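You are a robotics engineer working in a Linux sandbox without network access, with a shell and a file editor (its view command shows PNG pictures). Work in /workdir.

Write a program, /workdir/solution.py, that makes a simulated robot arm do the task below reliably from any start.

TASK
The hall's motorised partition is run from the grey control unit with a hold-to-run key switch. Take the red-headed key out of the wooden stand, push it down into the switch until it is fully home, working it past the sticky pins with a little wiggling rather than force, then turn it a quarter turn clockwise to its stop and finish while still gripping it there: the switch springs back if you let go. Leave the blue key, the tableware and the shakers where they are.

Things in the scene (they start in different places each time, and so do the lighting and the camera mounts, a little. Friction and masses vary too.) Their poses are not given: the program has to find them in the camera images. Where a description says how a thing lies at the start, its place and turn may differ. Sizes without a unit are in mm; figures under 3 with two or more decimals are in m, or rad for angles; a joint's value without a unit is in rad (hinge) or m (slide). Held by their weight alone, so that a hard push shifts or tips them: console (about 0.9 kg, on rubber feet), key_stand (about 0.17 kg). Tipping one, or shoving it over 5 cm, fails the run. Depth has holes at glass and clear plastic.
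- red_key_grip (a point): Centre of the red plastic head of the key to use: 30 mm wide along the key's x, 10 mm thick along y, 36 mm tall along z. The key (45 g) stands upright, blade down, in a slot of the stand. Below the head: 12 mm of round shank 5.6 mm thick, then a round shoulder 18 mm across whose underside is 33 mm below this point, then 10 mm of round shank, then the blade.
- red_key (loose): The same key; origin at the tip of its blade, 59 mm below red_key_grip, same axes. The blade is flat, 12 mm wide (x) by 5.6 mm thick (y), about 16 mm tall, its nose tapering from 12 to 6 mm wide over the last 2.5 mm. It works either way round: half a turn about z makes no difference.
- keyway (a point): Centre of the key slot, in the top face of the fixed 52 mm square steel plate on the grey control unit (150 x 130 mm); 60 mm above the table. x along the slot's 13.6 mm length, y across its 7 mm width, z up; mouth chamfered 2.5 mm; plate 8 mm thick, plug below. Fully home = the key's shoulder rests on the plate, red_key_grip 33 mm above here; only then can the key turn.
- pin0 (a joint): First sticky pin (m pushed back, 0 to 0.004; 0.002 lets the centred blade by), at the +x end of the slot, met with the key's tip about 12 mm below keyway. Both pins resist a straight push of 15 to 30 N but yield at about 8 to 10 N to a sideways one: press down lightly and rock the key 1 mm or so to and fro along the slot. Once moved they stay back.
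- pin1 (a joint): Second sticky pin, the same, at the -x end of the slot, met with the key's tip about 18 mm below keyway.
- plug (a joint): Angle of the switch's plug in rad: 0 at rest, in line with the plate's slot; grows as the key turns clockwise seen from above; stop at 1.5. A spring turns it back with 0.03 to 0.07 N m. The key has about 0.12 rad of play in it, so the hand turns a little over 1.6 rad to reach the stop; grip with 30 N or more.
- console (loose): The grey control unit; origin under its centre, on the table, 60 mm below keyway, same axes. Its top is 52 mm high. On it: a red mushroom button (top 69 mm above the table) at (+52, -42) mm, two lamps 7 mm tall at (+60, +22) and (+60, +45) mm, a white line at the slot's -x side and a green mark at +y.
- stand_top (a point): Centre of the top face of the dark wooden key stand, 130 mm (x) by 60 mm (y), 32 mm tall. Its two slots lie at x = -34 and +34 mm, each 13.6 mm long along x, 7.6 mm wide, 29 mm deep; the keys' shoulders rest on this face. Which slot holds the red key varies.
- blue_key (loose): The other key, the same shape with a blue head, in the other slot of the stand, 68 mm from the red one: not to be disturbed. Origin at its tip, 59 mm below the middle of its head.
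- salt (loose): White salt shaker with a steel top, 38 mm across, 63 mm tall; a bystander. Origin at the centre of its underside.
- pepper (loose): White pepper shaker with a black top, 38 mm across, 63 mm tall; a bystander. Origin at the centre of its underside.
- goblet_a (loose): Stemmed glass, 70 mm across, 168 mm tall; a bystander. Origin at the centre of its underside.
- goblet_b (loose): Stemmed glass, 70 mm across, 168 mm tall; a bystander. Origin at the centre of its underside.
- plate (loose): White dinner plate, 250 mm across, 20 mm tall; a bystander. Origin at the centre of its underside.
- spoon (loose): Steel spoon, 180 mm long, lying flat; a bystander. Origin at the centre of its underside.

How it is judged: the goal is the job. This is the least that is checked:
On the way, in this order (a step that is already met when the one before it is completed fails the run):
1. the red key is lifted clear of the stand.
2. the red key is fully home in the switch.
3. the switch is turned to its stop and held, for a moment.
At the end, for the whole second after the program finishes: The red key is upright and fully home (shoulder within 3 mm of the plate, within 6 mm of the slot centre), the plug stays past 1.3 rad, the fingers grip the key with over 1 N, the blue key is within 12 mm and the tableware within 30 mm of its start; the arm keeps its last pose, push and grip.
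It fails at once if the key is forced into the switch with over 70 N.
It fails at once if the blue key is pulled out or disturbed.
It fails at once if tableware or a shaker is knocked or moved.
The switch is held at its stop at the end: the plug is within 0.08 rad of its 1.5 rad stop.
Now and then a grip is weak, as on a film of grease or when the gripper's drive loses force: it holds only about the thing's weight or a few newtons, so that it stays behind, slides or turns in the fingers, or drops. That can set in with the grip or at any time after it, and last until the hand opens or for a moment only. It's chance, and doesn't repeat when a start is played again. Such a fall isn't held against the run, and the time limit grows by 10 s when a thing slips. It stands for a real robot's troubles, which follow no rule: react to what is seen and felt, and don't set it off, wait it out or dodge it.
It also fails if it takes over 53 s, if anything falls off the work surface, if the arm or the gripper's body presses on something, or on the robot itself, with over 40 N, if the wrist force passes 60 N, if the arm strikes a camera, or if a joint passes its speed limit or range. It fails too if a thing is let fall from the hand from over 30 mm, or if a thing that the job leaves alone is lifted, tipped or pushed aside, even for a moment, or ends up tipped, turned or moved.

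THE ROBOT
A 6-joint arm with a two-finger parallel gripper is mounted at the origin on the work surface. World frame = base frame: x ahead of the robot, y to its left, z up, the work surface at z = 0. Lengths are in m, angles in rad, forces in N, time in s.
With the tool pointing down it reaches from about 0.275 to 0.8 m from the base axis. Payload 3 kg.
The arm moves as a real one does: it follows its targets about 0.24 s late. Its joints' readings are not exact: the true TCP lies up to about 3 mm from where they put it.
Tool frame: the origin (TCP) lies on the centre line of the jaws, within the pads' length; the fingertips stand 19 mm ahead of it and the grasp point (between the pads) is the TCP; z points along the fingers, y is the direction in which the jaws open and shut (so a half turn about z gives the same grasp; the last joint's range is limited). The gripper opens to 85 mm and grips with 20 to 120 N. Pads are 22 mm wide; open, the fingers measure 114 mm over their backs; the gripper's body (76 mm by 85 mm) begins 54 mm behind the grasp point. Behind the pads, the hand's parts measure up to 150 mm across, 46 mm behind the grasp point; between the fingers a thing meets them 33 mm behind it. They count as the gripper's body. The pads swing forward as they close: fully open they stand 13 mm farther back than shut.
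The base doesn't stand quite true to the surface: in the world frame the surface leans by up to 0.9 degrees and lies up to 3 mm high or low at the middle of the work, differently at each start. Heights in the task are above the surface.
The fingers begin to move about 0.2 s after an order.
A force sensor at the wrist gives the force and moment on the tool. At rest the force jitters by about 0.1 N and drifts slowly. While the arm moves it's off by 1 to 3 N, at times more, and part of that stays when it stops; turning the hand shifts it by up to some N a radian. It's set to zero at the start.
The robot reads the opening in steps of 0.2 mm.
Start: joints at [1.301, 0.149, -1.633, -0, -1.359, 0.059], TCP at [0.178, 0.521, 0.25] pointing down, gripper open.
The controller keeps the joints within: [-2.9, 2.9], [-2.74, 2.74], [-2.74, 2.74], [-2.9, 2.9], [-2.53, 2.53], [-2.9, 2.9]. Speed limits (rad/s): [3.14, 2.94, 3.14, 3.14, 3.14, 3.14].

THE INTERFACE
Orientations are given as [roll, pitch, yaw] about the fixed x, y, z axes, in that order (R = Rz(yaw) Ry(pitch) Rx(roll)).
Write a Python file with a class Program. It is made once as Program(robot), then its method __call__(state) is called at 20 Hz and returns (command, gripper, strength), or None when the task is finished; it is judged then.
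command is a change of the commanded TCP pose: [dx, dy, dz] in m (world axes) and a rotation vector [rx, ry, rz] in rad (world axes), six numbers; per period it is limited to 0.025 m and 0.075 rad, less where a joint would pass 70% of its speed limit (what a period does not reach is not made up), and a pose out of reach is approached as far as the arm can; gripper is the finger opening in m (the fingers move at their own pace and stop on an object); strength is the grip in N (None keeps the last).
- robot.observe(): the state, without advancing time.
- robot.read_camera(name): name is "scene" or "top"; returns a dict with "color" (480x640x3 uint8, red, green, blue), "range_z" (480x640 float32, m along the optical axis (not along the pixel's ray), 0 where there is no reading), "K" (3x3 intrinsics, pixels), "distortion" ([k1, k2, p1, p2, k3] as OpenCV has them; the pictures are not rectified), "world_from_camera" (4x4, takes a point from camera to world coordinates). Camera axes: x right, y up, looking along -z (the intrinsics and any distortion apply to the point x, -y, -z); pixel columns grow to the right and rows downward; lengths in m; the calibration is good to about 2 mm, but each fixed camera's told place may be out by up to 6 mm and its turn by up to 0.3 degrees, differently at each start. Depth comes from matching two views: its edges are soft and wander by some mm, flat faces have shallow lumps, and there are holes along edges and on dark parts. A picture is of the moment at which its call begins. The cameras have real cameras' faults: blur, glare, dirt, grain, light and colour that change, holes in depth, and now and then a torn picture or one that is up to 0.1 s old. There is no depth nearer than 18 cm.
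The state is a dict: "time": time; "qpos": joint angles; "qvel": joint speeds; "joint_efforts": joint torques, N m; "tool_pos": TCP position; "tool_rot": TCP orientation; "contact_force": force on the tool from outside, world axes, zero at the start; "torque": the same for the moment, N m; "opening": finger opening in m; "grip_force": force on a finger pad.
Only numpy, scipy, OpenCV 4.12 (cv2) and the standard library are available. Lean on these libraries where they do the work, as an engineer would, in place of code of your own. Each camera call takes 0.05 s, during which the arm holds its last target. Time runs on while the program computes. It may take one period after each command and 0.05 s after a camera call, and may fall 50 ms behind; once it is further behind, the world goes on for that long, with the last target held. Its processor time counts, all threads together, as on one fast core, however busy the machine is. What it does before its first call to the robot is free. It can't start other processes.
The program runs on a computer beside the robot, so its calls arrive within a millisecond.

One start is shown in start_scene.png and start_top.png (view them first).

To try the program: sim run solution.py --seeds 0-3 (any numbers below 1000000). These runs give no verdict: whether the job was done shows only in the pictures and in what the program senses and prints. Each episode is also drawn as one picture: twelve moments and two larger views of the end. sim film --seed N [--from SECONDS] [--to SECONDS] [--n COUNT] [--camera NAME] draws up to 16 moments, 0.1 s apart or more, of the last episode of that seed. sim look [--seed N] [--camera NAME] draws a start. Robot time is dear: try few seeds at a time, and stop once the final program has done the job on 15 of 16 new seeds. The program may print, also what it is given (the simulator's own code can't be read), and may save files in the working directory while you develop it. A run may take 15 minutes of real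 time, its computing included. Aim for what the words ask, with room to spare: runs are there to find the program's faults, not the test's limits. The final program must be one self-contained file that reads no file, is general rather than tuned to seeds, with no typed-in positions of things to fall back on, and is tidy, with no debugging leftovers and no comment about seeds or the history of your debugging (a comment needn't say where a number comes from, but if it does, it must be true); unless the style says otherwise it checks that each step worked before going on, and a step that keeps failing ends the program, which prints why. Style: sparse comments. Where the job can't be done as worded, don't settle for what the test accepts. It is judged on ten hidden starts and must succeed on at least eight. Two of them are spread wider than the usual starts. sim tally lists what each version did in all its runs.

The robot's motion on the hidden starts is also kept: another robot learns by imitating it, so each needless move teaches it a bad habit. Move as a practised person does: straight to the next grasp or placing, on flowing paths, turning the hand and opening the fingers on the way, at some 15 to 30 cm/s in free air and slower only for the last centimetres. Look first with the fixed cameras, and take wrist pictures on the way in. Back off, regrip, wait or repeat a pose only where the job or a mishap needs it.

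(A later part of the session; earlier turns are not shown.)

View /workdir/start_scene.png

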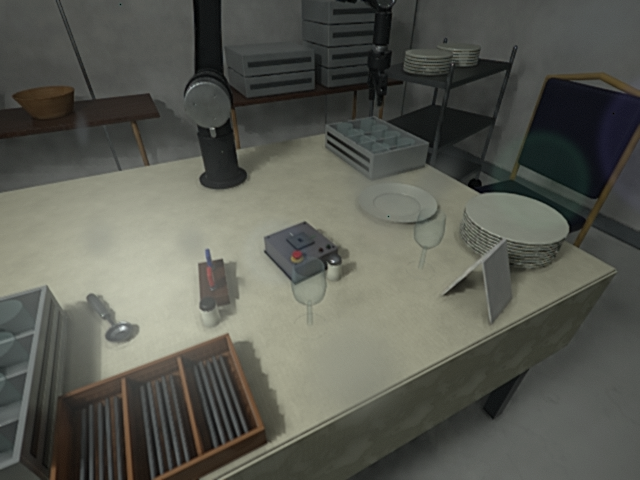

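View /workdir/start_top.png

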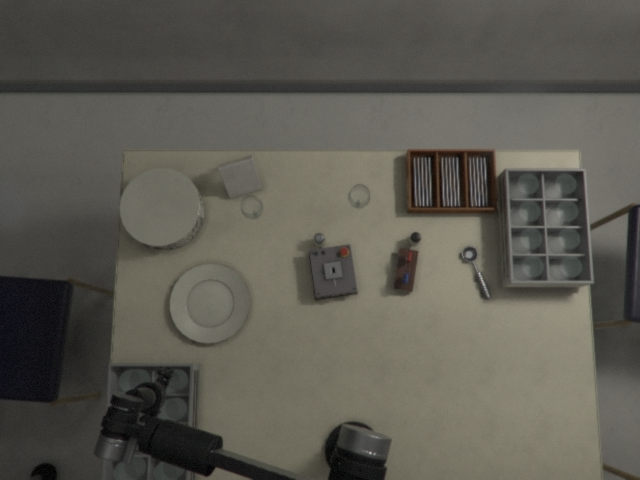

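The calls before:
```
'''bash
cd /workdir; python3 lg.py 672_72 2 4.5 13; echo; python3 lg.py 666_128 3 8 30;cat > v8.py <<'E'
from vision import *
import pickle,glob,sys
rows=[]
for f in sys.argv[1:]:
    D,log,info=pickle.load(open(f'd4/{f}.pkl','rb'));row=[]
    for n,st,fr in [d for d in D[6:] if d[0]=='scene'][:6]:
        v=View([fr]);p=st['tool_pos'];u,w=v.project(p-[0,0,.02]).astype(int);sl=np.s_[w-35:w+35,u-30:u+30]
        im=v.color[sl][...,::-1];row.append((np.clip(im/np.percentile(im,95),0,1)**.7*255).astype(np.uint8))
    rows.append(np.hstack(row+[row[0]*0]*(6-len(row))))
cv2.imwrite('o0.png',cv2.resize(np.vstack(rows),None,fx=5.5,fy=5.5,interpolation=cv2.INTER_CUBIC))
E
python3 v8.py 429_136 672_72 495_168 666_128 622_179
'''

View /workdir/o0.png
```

```text
4.58 and/grasp/move [-0.0 -0.0  1.3] [  1.1   0.0  31.6] F [-0.4  2.0 -1.0] T-1 0.02 32.0 0
4.68 and/grasp/move [ 0.0  0.0  0.0] [ 0.1 -0.2 18.1] F [ 0.4  1.0 -0.7] T-1 0.02 32.0 0
4.78 sp/settle/wait [ 0.0  0.0  0.0] [-0.1 -0.2  8.9] F [ 0.1  0.6  0.6] T-1 0.02 32.0 0
4.88 and/grasp/wait [ 0.0  0.0  0.0] [-0.1 -0.2  4.0] F [-0.1  1.4 -0.0] T-1 0.02 32.0 0
4.98 and/grasp/wait [ 0.0  0.0  0.0] [ 0.1 -0.2  2.1] F [-0.3  1.2 -0.0] T-1 0.02 32.0 0
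5.08 and/grasp/wait [ 0.0  0.0  0.0] [ 0.3 -0.1  1.5] F [-0.2  1.5 -0.1] T-1 0.02 26.1 0
5.18 and/grasp/wait [ 0.0  0.0  0.0] [ 0.3 -0.2  1.1] F [-0.2 -0.4 -1.0] T1 0.02 11.2 3
5.28 ake_from_stand [ 0.0  0.0  1.2] [ 0.2 -0.2  0.9] F [-0.2  1.3 -0.4] T-2 0.02 9.1 68
5.38 ake_from_stand [ 0.0  0.0  3.2] [ 0.1 -0.2  0.8] F [-0.1  1.2 -0.3] T-2 0.02 9.1 68
5.48 ake_from_stand [ 0.0  0.0  6.0] [ 0.1 -0.2  0.7] F [-0.1  1.2 -0.3] T-1 0.02 9.1 68
5.58 carry/travel [ 0.0  0.0  8.6] [ 0.1 -0.2  0.7] F [-0.1  1.3 -0.2] T-1 0.02 9.1 68
5.68 carry/travel [  0.0   0.0  16.3] [-1.0 -0.4  0.8] F [ 0.2  1.3 -0.6] T-1 0.02 9.1 68
5.78 carry/travel [  0.0   0.0  29.1] [-2.5 -0.7  3.0] F [ 0.3  1.0 -0.6] T-1 0.02 9.1 68
5.88 carry/travel [  0.0   0.0  47.0] [-3.8 -1.0  8.2] F [-0.3  0.6 -1.4] T-1 0.02 9.1 68
5.98 carry/travel [  0.0   0.1  65.4] [-2.9 -0.8 18.9] F [ 0.1  0.6 -1.3] T-1 0.02 9.1 68
6.08 carry/travel [  0.9   3.5  78.6] [-1.3 -0.5 34.1] F [-0.4  1.1 -0.4] T-1 0.02 9.1 68
6.18 carry/travel [  3.0  12.0  86.6] [-0.6 -0.3 50.7] F [-0.6  1.1 -0.6] T-0 0.02 9.1 68
6.28 carry/travel [  6.6  25.7  89.6] [  0.3   1.0  65.8] F [-1.0  0.1 -0.3] T-2 0.02 9.1 68
6.38 carry/travel [ 11.6  44.5  89.6] [  2.0   6.4  77.5] F [ 0.4  0.6 -0.4] T-1 0.01 9.1 68
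6.48 carry/travel [ 18.7  67.9  89.6] [  5.3  16.8  86.1] F [-0.9  0.1 -0.2] T0 0.01 9.1 68
6.58 carry/travel [ 27.3  92.5  89.6] [ 10.0  32.1  91.7] F [-0.8  0.9 -0.5] T-0 0.01 9.1 68
6.68 carry/travel [  37.4  116.2   89.6] [ 15.5  51.2  93.3] F [-1.0  0.3 -0.6] T-1 0.01 9.1 68
6.78 carry/travel [  49.1  139.0   89.6] [ 22.7  73.2  94.0] F [-0.6  0.8 -2.1] T-1 0.01 9.1 68
6.88 carry/travel [ -94.9 -105.1   64.4] [-124.5 -170.1   69.2] F [-0.4  2.2 -0.3] T-0 0.01 9.1 68
6.98 carry/travel [-80.2 -84.1  64.4] [-114.7 -146.8   69.6] F [ 1.1  2.1 -0.1] T-2 0.01 9.1 68
7.08 carry/travel [-63.9 -64.1  64.4] [-103.2 -124.1   70.0] F [-0.5  1.1 -1.5] T-0 0.01 9.1 68
7.18 carry/travel [-46.3 -44.8  64.4] [ -90.1 -102.2   70.3] F [-0.1  0.8 -0.5] T-1 0.01 9.1 68
7.28 carry/travel [-29.8 -28.2  64.4] [-75.4 -81.0  70.6] F [ 0.3  1.4  0.1] T-0 0.01 9.1 68
7.38 carry/travel [-16.7 -15.6  64.4] [-59.3 -60.9  70.9] F [-0.3  0.3 -0.4] T-2 0.01 9.1 68
7.48 carry/travel [-7.2 -6.8 64.4] [-43.0 -42.5  70.9] F [-0.3  1.0  0.2] T-1 0.00 9.1 68
7.58 carry/travel [-1.7 -1.6 64.4] [-28.4 -27.1  70.6] F [-0.3  1.0 -0.3] T-1 0.00 9.1 68
7.68 carry/travel [  0.0   0.0  64.4] [-16.7 -15.1  70.0] F [ 0.5  1.8  0.1] T-1 0.00 9.1 68
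7.83 rate/push_home [  0.0   0.0  61.4] [-5.6 -4.0 69.3] F [ 0.1  0.4 -0.3] T-1 0.00 9.1 68
7.93 rate/push_home [-0.0  0.0 54.4] [-2.5 -1.1 67.8] F [-0.6  0.2 -0.1] T-1 0.00 9.1 68
8.03 rate/push_home [-0.0  0.0 45.6] [-1.6 -0.4 65.0] F [-0.1 -0.0  0.3] T-2 0.00 9.1 68
8.13 rate/push_home [-0.1  0.0 36.7] [-1.9 -0.7 60.6] F [-0.5 -0.4 -0.2] T-1 0.00 9.1 68
8.23 rate/push_home [-0.0 -0.0 27.9] [  1.1   0.8  55.5] F [ 0.4  0.3  0.4] T-0 0.00 9.1 68
8.33 rate/push_home [-0.0  0.0 20.9] [  2.2   1.5  47.8] F [-0.4  0.5 -0.2] T-1 0.00 9.1 68
8.43 rate/push_home [-0.1  0.0 16.0] [  1.1   0.8  37.5] F [-0.4 -0.3 -0.2] T-2 0.00 9.1 68
8.53 rate/push_home [-0.1 -0.0 12.8] [  0.4   0.4  28.5] F [-0.3 -0.5 -0.5] T-1 0.00 9.1 68
8.63 rate/push_home [-0.4 -0.2 18.5] [  1.0   0.6  26.0] F [-6.6 -2.6 44.2] T-1 0.00 9.1 75
8.73 rate/push_home [-0.7 -0.4 20.8] [  2.2   1.2  25.6] F [-5.9 -4.2 47.8] T2 0.00 9.1 76
8.83 rate/push_home [-0.4 -0.6 19.4] [  4.0   1.6  24.2] F [ 6.1 -1.9 20.5] T-1 0.00 9.1 72
8.93 rate/push_home [ 0.0 -0.6 17.1] [  2.8   1.0  22.4] F [ 5.1  1.0  1.7] T-0 0.00 9.1 69
9.03 rate/push_home [ 0.2 -0.6 14.2] [  1.4   0.1  20.2] F [ 4.7  0.7  1.1] T-1 0.00 9.1 69
9.13 rate/push_home [ 0.5 -0.5 12.1] [ 0.9 -0.1 18.9] F [ 4.2  2.0  1.8] T-3 0.00 9.1 69
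9.23 rate/push_home [ 0.7 -0.3 10.5] [ 0.3 -0.5 17.0] F [ 3.9  1.8  1.4] T-3 0.00 9.1 69
9.33 rate/push_home [ 0.9 -0.3  8.8] [ 0.3 -0.6 14.6] F [ 3.0  1.3  1.0] T-2 0.00 9.1 69
9.43 rate/push_home [ 1.1 -0.2  7.4] [ 0.3 -0.4 12.4] F [ 3.0 -0.1  2.4] T-0 0.00 9.1 69
9.53 rate/push_home [ 1.2 -0.2  6.7] [  0.4   0.1  10.9] F [ 2.1 -0.5  4.2] T-1 0.00 9.1 69
9.63 rate/push_home [ 1.3 -0.3  5.9] [ 0.4  0.4  9.5] F [ 0.9 -0.3  3.2] T-0 0.00 9.1 69
9.73 rate/push_home [ 1.4 -0.3  5.5] [ 0.5  0.6  8.1] F [ 0.6 -0.3  6.9] T-1 0.00 9.1 69
9.83 rate/push_home [ 1.4 -0.3  5.6] [ 0.6  0.7  7.6] F [ 0.1 -0.4  9.0] T-3 0.00 9.1 70
9.93 rate/push_home [ 1.4 -0.4  6.0] [ 0.7  0.7  7.3] F [ 0.1 -1.4 11.2] T-3 0.00 9.1 70
10.03 rate/push_home [ 1.4 -0.5  6.4] [ 0.7  0.7  7.2] F [-0.1 -1.6 11.5] T-2 0.00 9.1 70
10.13 rate/push_home [ 1.4 -0.6  6.8] [ 0.7  0.7  7.2] F [-0.0 -1.7 11.5] T-2 0.00 9.1 70
10.23 rate/push_home [ 1.4 -0.7  7.1] [ 0.7  0.7  7.2] F [-0.1 -1.6 11.4] T-3 0.00 9.1 70
10.33 rate/push_home [ 2.0 -0.0  7.4] [ 0.7  0.7  7.2] F [-0.2 -1.8 11.5] T-2 0.00 9.1 70
10.43 rate/push_home [ 3.3 -0.7  7.7] [ 0.7  0.7  7.2] F [-0.1 -1.6 11.3] T-3 0.00 9.1 70
10.53 rate/push_home [ 3.2 -2.5  8.1] [ 0.7  0.7  7.2] F [-0.0 -1.6 11.4] T-2 0.00 9.1 70
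10.63 rate/push_home [ 1.7 -3.5  8.4] [ 0.7  0.7  7.2] F [-0.0 -1.5 11.3] T-2 0.00 9.1 70
10.73 rate/push_home [-0.2 -3.2  8.7] [ 0.7  0.7  7.2] F [ 0.2 -1.4 11.3] T-3 0.00 9.1 70
10.83 rate/push_home [-1.3 -1.7  9.1] [ 0.7  0.7  7.2] F [ 0.6 -0.9 12.2] T-4 0.00 9.1 70
10.93 rate/push_home [ 0.3 -0.2  9.1] [ 0.1  0.3  6.2] F [ 7.4  0.9  8.2] T-1 0.00 9.1 70
11.03 rate/push_home [ 1.8 -0.4  7.8] [-1.0 -0.3  4.6] F [ 3.8  1.2  0.4] T-1 0.00 9.1 69
11.13 rate/push_home [ 2.2 -1.0  6.0] [-1.2 -0.5  4.4] F [ 2.8 -0.2  0.7] T-1 0.00 9.1 68
11.23 rate/push_home [ 2.3 -1.1  4.5] [-1.2 -0.5  4.4] F [ 2.9 -0.4  0.8] T1 0.00 9.1 69
11.33 rate/push_home [ 2.5 -1.1  3.1] [-1.2 -0.5  4.4] F [ 2.9 -0.4  0.8] T-0 0.00 9.1 69
11.43 rate/push_home [ 2.5 -1.1  1.6] [-1.0 -0.3  4.7] F [-0.6 -0.5 -0.9] T-0 0.00 9.1 68
11.53 rate/push_home [ 3.1 -0.4  0.2] [-0.5  0.1  5.3] F [-3.3  0.4 -0.7] T-2 0.00 9.1 68
11.63 rate/push_home [ 4.2 -1.0 -0.6] [ 0.4 -0.1  5.1] F [-3.2  0.4  2.9] T-2 0.00 9.1 69
11.73 rate/push_home [ 3.3 -2.2 -1.4] [ 0.8 -0.5  3.3] F [-4.1  0.7  3.1] T-2 0.00 9.1 69
11.83 rate/push_home [ 1.8 -1.8 -1.2] [ 2.1 -0.6  1.4] F [-6.0  0.5 11.7] T-2 -0.00 9.1 70
11.93 rate/push_home [ 1.2 -1.0 -0.2] [ 2.6 -0.7  1.3] F [-8.4  0.8 14.0] T-3 -0.00 9.1 71
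12.03 rate/push_home [ 0.8 -1.0  0.6] [ 2.8 -0.6  1.3] F [-7.7 -0.9 14.6] T-2 -0.00 9.1 71
12.13 rate/push_home [ 0.3 -1.0  1.3] [ 2.8 -0.6  1.3] F [-7.8 -0.9 14.4] T-1 -0.00 9.1 71
12.23 rate/push_home [-0.1 -1.0  2.0] [ 2.8 -0.6  1.3] F [-7.6 -0.6 14.2] T-1 -0.00 9.1 71
12.33 rate/push_home [ 0.2 -0.3  2.7] [ 2.8 -0.6  1.3] F [-7.6 -0.7 14.6] T-0 -0.00 9.1 71
12.43 rate/push_home [ 1.1 -1.0  3.4] [ 2.8 -0.6  1.3] F [-7.4 -0.3 14.4] T-2 -0.00 9.1 71
12.53 rate/push_home [ 0.4 -2.6  4.1] [ 2.8 -0.6  1.3] F [-7.2 -0.2 14.3] T-1 -0.00 9.1 71
12.63 rate/push_home [-1.5 -3.6  4.8] [ 2.8 -0.6  1.3] F [-7.2 -0.3 14.2] T-1 -0.00 9.1 71
12.73 rate/push_home [-3.5 -3.2  3.3] [ 2.9 -0.6  1.7] F [-1.1  0.7 -1.2] T-2 -0.00 9.1 68
12.83 rate/push_home [-4.4 -1.5  1.6] [ 1.9 -1.3  2.3] F [ 3.9  1.3 -1.5] T-2 -0.00 9.1 68
12.93 rate/push_home [-4.0  0.6  0.2] [-0.2 -2.6  2.9] F [ 2.9  1.6 -0.5] T-4 -0.00 9.1 68

8.04 carry/travel [   2.1 -141.8   68.8] [   7.4 -219.5   71.4] F [ 1.6  1.2 -0.9] T-3 -0.18 9.3 68
8.19 carry/travel [   0.8 -100.7   68.8] [   3.2 -179.0   71.4] F [ 1.7  0.0 -0.9] T-3 -0.15 9.3 68
8.34 carry/travel [  0.2 -60.0  68.8] [   0.4 -138.5   73.1] F [ 0.7  0.6 -0.6] T-1 -0.11 9.3 68
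8.49 carry/travel [  0.0 -27.7  68.8] [  0.4 -97.3  73.9] F [ 0.8  0.1 -0.6] T-3 -0.08 9.3 68
8.64 carry/travel [ 0.0 -7.7 68.8] [ -0.4 -59.0  73.9] F [ 1.1  1.1 -0.5] T-2 -0.05 9.3 68
8.79 carry/travel [ 0.0 -0.1 68.8] [ -0.6 -28.8  73.3] F [ 2.1  0.7 -0.0] T-2 -0.02 9.3 68
8.99 rate/push_home [-0.0 -0.0 65.8] [-0.4 -6.5 70.1] F [-0.3 -0.5 -0.2] T-2 -0.00 9.3 68
9.14 rate/push_home [-0.0 -0.0 54.4] [-0.4 -1.8 68.7] F [ 0.1 -0.2  0.2] T-3 -0.00 9.3 68
9.29 rate/push_home [-0.0 -0.1 41.9] [-0.7 -0.8 64.9] F [-0.3 -0.4 -0.1] T-2 -0.00 9.3 68
9.44 rate/push_home [-0.0 -0.0 34.7] [  2.4   1.1  56.1] F [-0.1  0.1  0.0] T-3 -0.00 9.3 68
9.59 rate/push_home [-0.0 -0.1 31.0] [  0.6   0.4  43.4] F [-0.3 -0.3  0.3] T-3 -0.00 9.3 68
9.74 rate/push_home [ 0.0 -0.1 28.2] [  0.2   0.3  36.0] F [ 0.3  0.1 -0.1] T-2 -0.00 9.3 68
9.89 rate/push_home [-0.0 -0.1 25.7] [ 0.3 -0.0 32.1] F [-0.2  0.3  0.2] T-2 0.00 9.3 68
10.04 rate/push_home [-0.0 -0.1 24.7] [  0.4   0.0  29.1] F [-1.2 -0.6 10.9] T-3 0.00 9.3 70
10.19 rate/push_home [-0.3 -0.2 27.0] [  0.6   0.1  28.8] F [-4.0 -1.8 18.5] T-4 0.00 9.3 71
10.34 rate/push_home [-0.7 -0.4 28.9] [  0.6   0.1  28.8] F [-4.2 -1.9 18.3] T-4 0.00 9.3 71
10.49 rate/push_home [-0.9 -0.1 30.7] [  0.6   0.2  28.8] F [-4.2 -1.9 18.3] T-3 0.00 9.3 71
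10.64 rate/push_home [ 0.5 -0.6 32.5] [  0.6   0.1  28.8] F [-4.2 -1.9 18.2] T-4 0.00 9.3 71
10.79 rate/push_home [-0.7 -3.0 34.3] [  0.6   0.1  28.8] F [-4.1 -1.9 18.3] T-5 0.00 9.3 71
10.94 rate/push_home [-3.5 -3.0 36.0] [  0.4   0.0  28.8] F [-0.8  0.0 17.4] T-4 0.00 9.3 71
11.09 rate/push_home [-4.6 -0.4 34.3] [-0.5 -0.4 29.4] F [ 1.2  0.6  3.1] T-2 0.00 9.3 69
11.24 rate/push_home [-2.6  1.9 30.7] [-3.6 -1.8 30.6] F [ 0.1  0.0 -0.3] T-3 0.00 9.3 68
11.39 rate/push_home [  0.3   1.0  27.9] [-4.0 -0.9 31.7] F [ 0.0  0.2  0.0] T-2 0.00 9.3 68
11.54 rate/push_home [ 0.7 -2.1 25.4] [-4.1 -0.2 31.8] F [-0.1 -0.4  0.1] T-3 0.00 9.3 68
11.69 rate/push_home [-1.9 -3.8 23.1] [-2.6  0.6 29.8] F [-0.3 -0.3  0.3] T-3 0.00 9.3 68
11.84 rate/push_home [-5.1 -2.4 26.2] [-1.9  0.9 28.8] F [-4.5 -2.5 17.5] T-2 0.00 9.3 71
11.99 rate/push_home [-4.1  0.3 28.1] [-0.9  1.4 28.4] F [-0.8  0.0 23.9] T-3 0.00 9.3 72
12.14 rate/push_home [-2.1 -0.4 29.4] [-1.1  1.3 28.6] F [  1.3   0.8  16.0] T-1 0.00 9.3 71
12.29 rate/push_home [-2.2 -1.0 30.8] [-1.1  1.3 28.6] F [  1.2   0.7  16.4] T-2 0.00 9.3 71
12.44 rate/push_home [-1.4 -0.2 32.3] [-1.1  1.3 28.6] F [  1.3   0.8  16.4] T-2 0.00 9.3 71
12.59 rate/push_home [ 0.2 -1.6 31.5] [-1.4  1.2 29.0] F [ 1.3  0.3  5.5] T-2 0.00 9.3 69
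12.74 rate/push_home [-1.6 -3.3 28.7] [-1.8  0.9 30.1] F [-0.1  0.0 -0.2] T-3 0.00 9.3 68
12.89 rate/push_home [-4.0 -2.2 26.1] [-1.7  1.0 30.4] F [-0.0 -0.0 -0.1] T-2 0.00 9.3 68
13.04 rate/push_home [-4.0  0.4 23.7] [-2.2  0.8 29.8] F [-0.1 -0.1  0.0] T-3 0.00 9.3 68
13.19 rate/push_home [-1.7  1.7 26.5] [-2.4  0.7 28.8] F [-1.8 -0.7 17.8] T-2 0.00 9.3 71
13.34 rate/push_home [ 0.5 -0.1 28.3] [-2.3  0.7 28.8] F [-1.9 -0.9 17.5] T-3 0.00 9.3 71
13.49 rate/push_home [-0.3 -3.3 28.1] [-1.9  0.9 29.2] F [-0.5 -0.4  4.2] T-2 0.00 9.3 69
13.64 rate/push_home [-3.6 -4.0 25.4] [-0.8 -0.3 29.7] F [-0.1  0.1 -0.3] T-2 0.00 9.3 68
13.79 rate/push_home [-5.7 -1.3 23.0] [-0.1 -2.1 29.7] F [ 0.1 -0.2 -0.2] T-2 -0.00 9.3 68
13.94 rate/push_home [-4.0  2.1 27.2] [-0.4 -2.4 28.6] F [-0.2 -0.1 33.7] T-3 -0.00 9.3 73
14.09 rate/push_home [-0.1  1.9 29.4] [-0.4 -2.4 28.6] F [-0.4 -0.3 31.1] T-3 -0.00 9.3 73
14.24 rate/push_home [ 1.4 -1.9 29.3] [-0.2 -2.3 29.1] F [-1.6 -1.0  9.3] T-4 -0.00 9.3 70
14.39 rate/push_home [-1.4 -5.1 26.0] [ 0.4 -2.0 29.5] F [ 0.2 -0.1 -0.2] T-2 -0.00 9.3 68
14.54 rate/push_home [-5.8 -3.9 25.0] [ 0.5 -2.0 29.3] F [-0.4 -0.4  4.6] T-2 0.00 9.3 69
14.69 rate/push_home [-6.3  0.8 28.0] [ 0.2 -2.1 28.8] F [  2.1   1.1  27.3] T-2 0.00 9.3 72
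14.84 rate/push_home [-2.0  3.7 29.7] [-0.4 -2.5 28.9] F [  3.0   0.5  20.5] T-1 0.00 9.3 71
14.99 rate/push_home [  2.5   1.1  30.9] [-0.4 -2.4 29.0] F [ 1.2 -0.3 14.8] T-2 -0.00 9.3 70
15.14 rate/push_home [ 2.0 -4.1 27.7] [ 0.0 -2.2 29.7] F [-0.1 -0.1 -0.2] T-2 -0.00 9.3 68
15.29 rate/push_home [-3.1 -5.9 25.3] [ 1.7 -1.3 29.4] F [-0.2 -0.2  0.8] T-2 -0.00 9.3 68
15.44 rate/push_home [-6.7 -1.8 26.0] [ 1.4 -1.5 28.9] F [  3.2   2.0  24.1] T-1 0.00 9.3 72
15.59 rate/push_home [-4.4  3.5 28.9] [ 0.7 -1.9 28.8] F [  4.5   1.6  23.8] T-1 0.00 9.3 72
15.74 rate/push_home [  1.4   3.6  30.2] [-0.6 -1.4 28.9] F [ 1.9 -5.5 20.4] T-1 -0.00 9.3 71
15.89 rate/push_home [ 4.1 -1.4 28.6] [-1.3  0.2 29.5] F [-0.3 -0.3  0.2] T-2 -0.00 9.3 68
16.04 rate/push_home [ 0.9 -5.8 25.8] [  1.2   1.4  29.6] F [ 0.1  0.1 -0.0] T-2 -0.00 9.3 68
16.19 rate/push_home [-4.5 -4.8 25.0] [  1.6   1.6  29.1] F [-0.8 -0.0  4.5] T-1 0.00 9.3 69
16.34 rate/push_home [-5.7  0.9 28.3] [  1.3   0.7  28.4] F [  3.2   6.0  23.4] T-1 0.01 9.3 72
16.49 rate/push_home [-1.2  4.5 29.9] [-0.7 -0.4 28.8] F [  2.4   0.3  18.8] T-2 0.00 9.3 71
16.64 rate/push_home [  3.8   2.1  31.1] [-0.8 -0.5 28.9] F [ 0.3 -0.4 14.1] T-3 -0.00 9.3 70
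16.79 rate/push_home [ 3.8 -3.4 27.8] [  0.5   0.2  30.0] F [-0.3 -0.2  0.3] T-3 -0.00 9.3 68
16.94 rate/push_home [-1.2 -5.7 25.2] [  2.3   1.5  29.6] F [-0.3  0.1 -0.4] T-2 -0.00 9.3 68
17.09 rate/push_home [-5.3 -2.1 25.0] [  1.8   1.3  28.9] F [  3.1   1.9  17.0] T-1 0.00 9.3 71
17.24 rate/push_home [-2.9  2.6 28.5] [  1.0   0.9  28.2] F [  4.2   1.6  24.9] T-2 0.00 9.3 72
17.39 rate/push_home [  0.9   2.0  30.3] [-0.2  0.3 28.5] F [-3.7 -1.3 25.2] T-4 0.00 9.3 72
17.54 rate/push_home [ 1.0 -0.3 29.6] [-0.4  0.3 29.2] F [ 0.2  0.2  2.6] T-2 -0.00 9.3 69
17.69 rate/push_home [ 0.7 -1.8 26.7] [-0.1  0.4 29.7] F [-0.0 -0.0 -0.4] T-3 -0.00 9.3 68
17.84 rate/push_home [-1.4 -2.2 24.9] [-0.0  0.4 29.3] F [ 0.4  0.3  3.8] T-3 -0.00 9.3 68
17.99 rate/push_home [-2.5  0.1 23.9] [  0.0   0.4  29.3] F [-0.2 -0.2  4.0] T-3 0.00 9.3 69
18.14 rate/push_home [-0.9  2.1 26.7] [  0.3   0.5  28.6] F [-2.7 -1.1 21.9] T-2 0.00 9.3 71
18.29 rate/push_home [  1.7   1.2  28.7] [  0.3   0.5  28.6] F [-2.9 -1.1 21.1] T-3 0.00 9.3 71
18.44 rate/push_home [ 2.0 -1.9 29.7] [  0.5   0.7  28.8] F [-2.4 -1.1 12.2] T-3 0.00 9.3 70
18.59 rate/push_home [-0.9 -3.9 29.0] [  1.4   1.1  29.1] F [-0.3 -0.0  6.9] T-2 0.00 9.3 69
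18.74 rate/push_home [-3.9 -2.1 28.7] [  1.3   1.1  29.0] F [-0.1  0.1  7.4] T-2 0.00 9.3 69
18.89 rate/push_home [-3.3  1.7 29.9] [  0.6   0.7  28.8] F [  4.2   2.0  14.8] T-1 0.00 9.3 71
19.04 rate/push_home [  0.5   3.1  31.1] [-0.4  0.2 28.9] F [  1.4   0.4  14.8] T-2 0.00 9.3 70
19.19 rate/push_home [  3.5   0.2  31.6] [-0.3  0.2 29.0] F [-0.5 -0.6  9.0] T-1 -0.00 9.3 70
19.34 rate/push_home [ 2.0 -3.7 28.5] [  0.8   0.8  30.3] F [ 0.1 -0.0 -0.3] T-3 -0.00 9.3 68
19.49 rate/push_home [-2.2 -4.0 25.9] [  1.6   1.2  30.4] F [ 0.0  0.1  0.0] T-3 0.00 9.3 68
19.64 rate/push_home [-4.3 -0.1 25.3] [  0.7   0.4  29.1] F [  2.2   3.2  14.3] T-2 0.00 9.3 70
19.79 rate/push_home [-1.7  3.8 29.0] [  0.4   0.2  28.5] F [  1.6   3.5  25.0] T-3 0.00 9.3 72
19.94 rate/push_home [  3.1   3.4  30.5] [  0.4   0.1  28.6] F [  2.1   3.3  22.2] T-1 -0.00 9.3 71
20.09 rate/push_home [ 4.4 -1.2 28.9] [  0.8   0.3  29.4] F [-0.8 -0.5  1.2] T-3 -0.00 9.3 68
20.24 rate/push_home [ 0.6 -4.5 26.0] [  2.4   1.1  29.5] F [-0.2 -0.1 -0.4] T-2 -0.00 9.3 68
20.39 rate/push_home [-4.3 -2.5 24.8] [  2.6   1.2  29.3] F [-0.6 -0.3  3.4] T-2 0.00 9.3 69
20.54 rate/push_home [-4.1  3.1 28.3] [  1.9   0.8  28.4] F [  4.8   3.2  23.2] T-2 0.00 9.3 72
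20.69 rate/push_home [  1.0   5.5  30.0] [  0.5   0.1  28.7] F [-0.8 -1.0 20.2] T-2 0.00 9.3 71
20.84 rate/push_home [  5.1   1.9  30.2] [  0.4   0.1  29.0] F [-0.7 -0.8  4.3] T-3 -0.00 9.3 69
20.99 rate/push_home [ 3.8 -3.4 27.1] [  2.2   1.0  29.9] F [-0.1 -0.4  0.0] T-3 -0.00 9.3 68
21.14 rate/push_home [-1.6 -4.4 24.8] [  3.4   1.6  29.4] F [ 0.1 -0.2  1.3] T-3 -0.00 9.3 68
21.29 rate/push_home [-4.7  0.1 26.6] [  2.9   1.3  28.4] F [  2.9   1.7  25.9] T-3 0.00 9.3 72
21.44 rate/push_home [-1.6  5.1 28.9] [  1.6   0.6  28.3] F [  6.1   2.1  21.8] T-2 0.00 9.3 72
21.59 rate/push_home [  3.7   4.6  30.8] [  0.8   0.3  28.6] F [-2.2 -1.7 23.6] T-4 -0.00 9.3 72
21.74 rate/push_home [ 5.7 -0.6 28.7] [  0.9   1.0  29.5] F [-0.4 -0.3 -0.1] T-3 -0.00 9.3 68
21.89 rate/push_home [ 2.0 -4.6 25.9] [  3.4   2.3  29.7] F [-0.0  0.1 -0.1] T-2 -0.00 9.3 68
22.04 rate/push_home [-3.2 -2.9 23.9] [  3.6   2.3  29.3] F [ 0.2  0.0  1.4] T-2 0.00 9.3 68
22.19 rate/push_home [-2.8  2.5 23.8] [  1.5   1.6  25.9] F [  3.7  10.0   4.2] T-3 0.00 9.3 69
22.34 rate/push_home [  1.3   3.6  21.9] [-1.8 -0.2 22.9] F [ 3.0  1.7  1.0] T-2 0.00 9.3 69
22.49 rate/push_home [  2.5   1.5  20.0] [-1.7 -0.2 22.9] F [ 2.3  0.9  0.7] T-2 -0.00 9.3 69
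22.64 rate/push_home [  1.5   1.1  18.0] [-0.6  0.3 23.2] F [-0.5 -0.2  0.1] T-4 -0.00 9.3 69
22.79 rate/push_home [  1.2   1.1  16.3] [  0.3   0.8  20.8] F [-4.0  0.1  0.9] T-4 -0.00 9.3 69
22.94 rate/push_home [  0.8   1.0  14.6] [  1.1   1.2  19.0] F [-5.0 -0.8  0.7] T-3 -0.00 9.3 69
23.09 rate/push_home [  0.4   0.9  13.0] [  1.9   1.6  18.0] F [-4.4 -2.2  1.2] T-3 -0.00 9.3 69
23.24 rate/push_home [-0.1  0.7 11.5] [  2.9   2.0  17.4] F [-4.8 -2.3  1.5] T-3 -0.00 9.3 69
23.39 rate/push_home [  1.0   0.6  10.6] [  2.5   1.9  15.4] F [-3.2  0.3  5.9] T-1 -0.00 9.3 70
23.54 rate/push_home [ 0.5  0.6  9.2] [  1.3   1.3  13.0] F [-2.2 -0.2  2.4] T-2 -0.00 9.3 69
23.69 rate/push_home [-1.2  0.6  7.9] [  1.3   1.3  11.2] F [-2.3 -0.5  2.5] T-2 -0.00 9.3 69
23.84 rate/push_home [-2.3  0.6  7.7] [ 1.2  1.0  9.7] F [ 0.3  1.5  9.6] T-2 0.00 9.3 70
23.99 rate/push_home [-1.5  0.7  8.2] [ 0.8  0.9  8.2] F [ 5.4 -0.4  7.6] T-2 0.00 9.3 70
24.14 rate/push_home [ 0.6  0.7  6.8] [ 0.2  0.7  6.9] F [ 4.6  0.8  1.7] T-0 0.00 9.3 69
24.29 rate/push_home [ 2.0  0.8  5.0] [ 0.2  0.7  6.9] F [ 3.7  0.6  0.5] T0 0.00 9.3 69
24.44 rate/push_home [ 1.2  0.9  4.0] [-0.1  0.6  5.6] F [ 4.9  2.3  3.5] T-1 0.00 9.3 69
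24.59 rate/push_home [ 0.3  1.1  3.0] [-0.1  0.6  3.8] F [ 4.2  1.7  2.4] T-2 0.00 9.3 69
24.74 rate/push_home [ 1.4  1.2  2.2] [-0.2  0.6  3.6] F [ 3.9  1.5  3.0] T-3 0.00 9.3 69
24.89 operate/turn [ 0.7  0.9  3.3] [ 0.1  0.7  3.4] F [-1.2 -1.1 12.6] T-2 0.00 9.3 71
25.04 operate/turn [ 0.3  0.7  3.6] [ 0.2  0.8  3.4] F [-4.6 -1.9 16.0] T-0 -0.00 9.3 71
25.19 operate/turn [ 0.1  0.7  3.9] [ 0.3  0.8  3.4] F [-2.1 -0.8 14.4] T0 -0.05 9.3 71
25.34 operate/turn [-0.1  0.8  4.2] [ 0.3  0.9  3.4] F [-1.9  1.9 14.5] T3 -0.15 9.3 71
25.49 operate/turn [-0.2  1.1  4.5] [ 0.3  0.9  3.4] F [-1.2  4.2 14.4] T2 -0.30 9.3 71
25.64 operate/turn [-0.3  1.6  4.7] [ 0.3  1.0  3.4] F [-0.0  6.4 12.7] T1 -0.49 9.3 71
25.79 operate/turn [-0.2  1.9  5.0] [ 0.2  1.3  3.4] F [  2.0   1.8  13.3] T4 -0.68 9.3 71
25.94 operate/turn [ 0.0  2.1  5.2] [ 0.1  1.5  3.5] F [  2.6   1.6  13.2] T4 -0.87 9.3 71
26.09 operate/turn [ 0.4  2.2  5.4] [ 0.2  1.6  3.5] F [  3.6   1.6  10.9] T3 -1.07 9.3 71
26.24 operate/turn [ 0.7  2.4  5.4] [ 0.3  1.7  3.6] F [ 3.6  2.2  3.1] T3 -1.26 9.3 69
26.39 operate/turn [ 1.0  2.5  5.4] [ 0.4  1.7  3.6] F [ 2.7  0.5 -1.0] T2 -1.42 9.3 69
26.54 operate/turn [ 1.2  2.6  5.2] [ 0.0  1.6  3.7] F [ 2.0  0.1 -3.9] T2 -1.53 9.3 68
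26.69 operate/turn [ 1.2  2.5  5.1] [ 0.0  1.6  3.6] F [ 0.2 -0.7 -0.3] T2 -1.60 9.3 69
26.84 operate/turn [ 1.2  2.4  4.9] [ 0.1  1.6  3.7] F [-0.1 -1.0 -3.6] T1 -1.64 9.3 68
26.99 operate/turn [ 1.1  2.3  4.7] [ 0.3  1.7  4.0] F [-1.1 -2.1 -5.5] T1 -1.67 9.3 68
27.14 operate/turn [ 1.0  2.1  4.4] [ 0.6  1.8  4.4] F [-1.1 -1.1 -4.5] T4 -1.70 9.3 68
27.29 operate/turn [ 0.9  2.0  4.2] [ 0.7  1.9  4.6] F [-1.4 -1.4 -4.6] T8 -1.73 9.3 68
27.44 operate/turn [ 0.8  1.9  3.9] [ 0.7  1.9  4.6] F [-0.6 -0.8 -4.8] T13 -1.76 9.3 68
27.59 operate/turn [ 0.8  1.9  3.6] [ 0.7  1.9  4.6] F [-0.4 -1.1 -4.7] T11 -1.78 9.3 68
27.74 operate/turn [ 0.7  1.8  3.4] [ 0.7  1.9  4.6] F [-0.5 -1.1 -4.6] T11 -1.79 9.3 68
27.89 operate/turn [ 0.6  1.7  3.2] [ 1.0  2.0  4.6] F [-1.6 -1.4 -4.2] T8 -1.79 9.3 68
```

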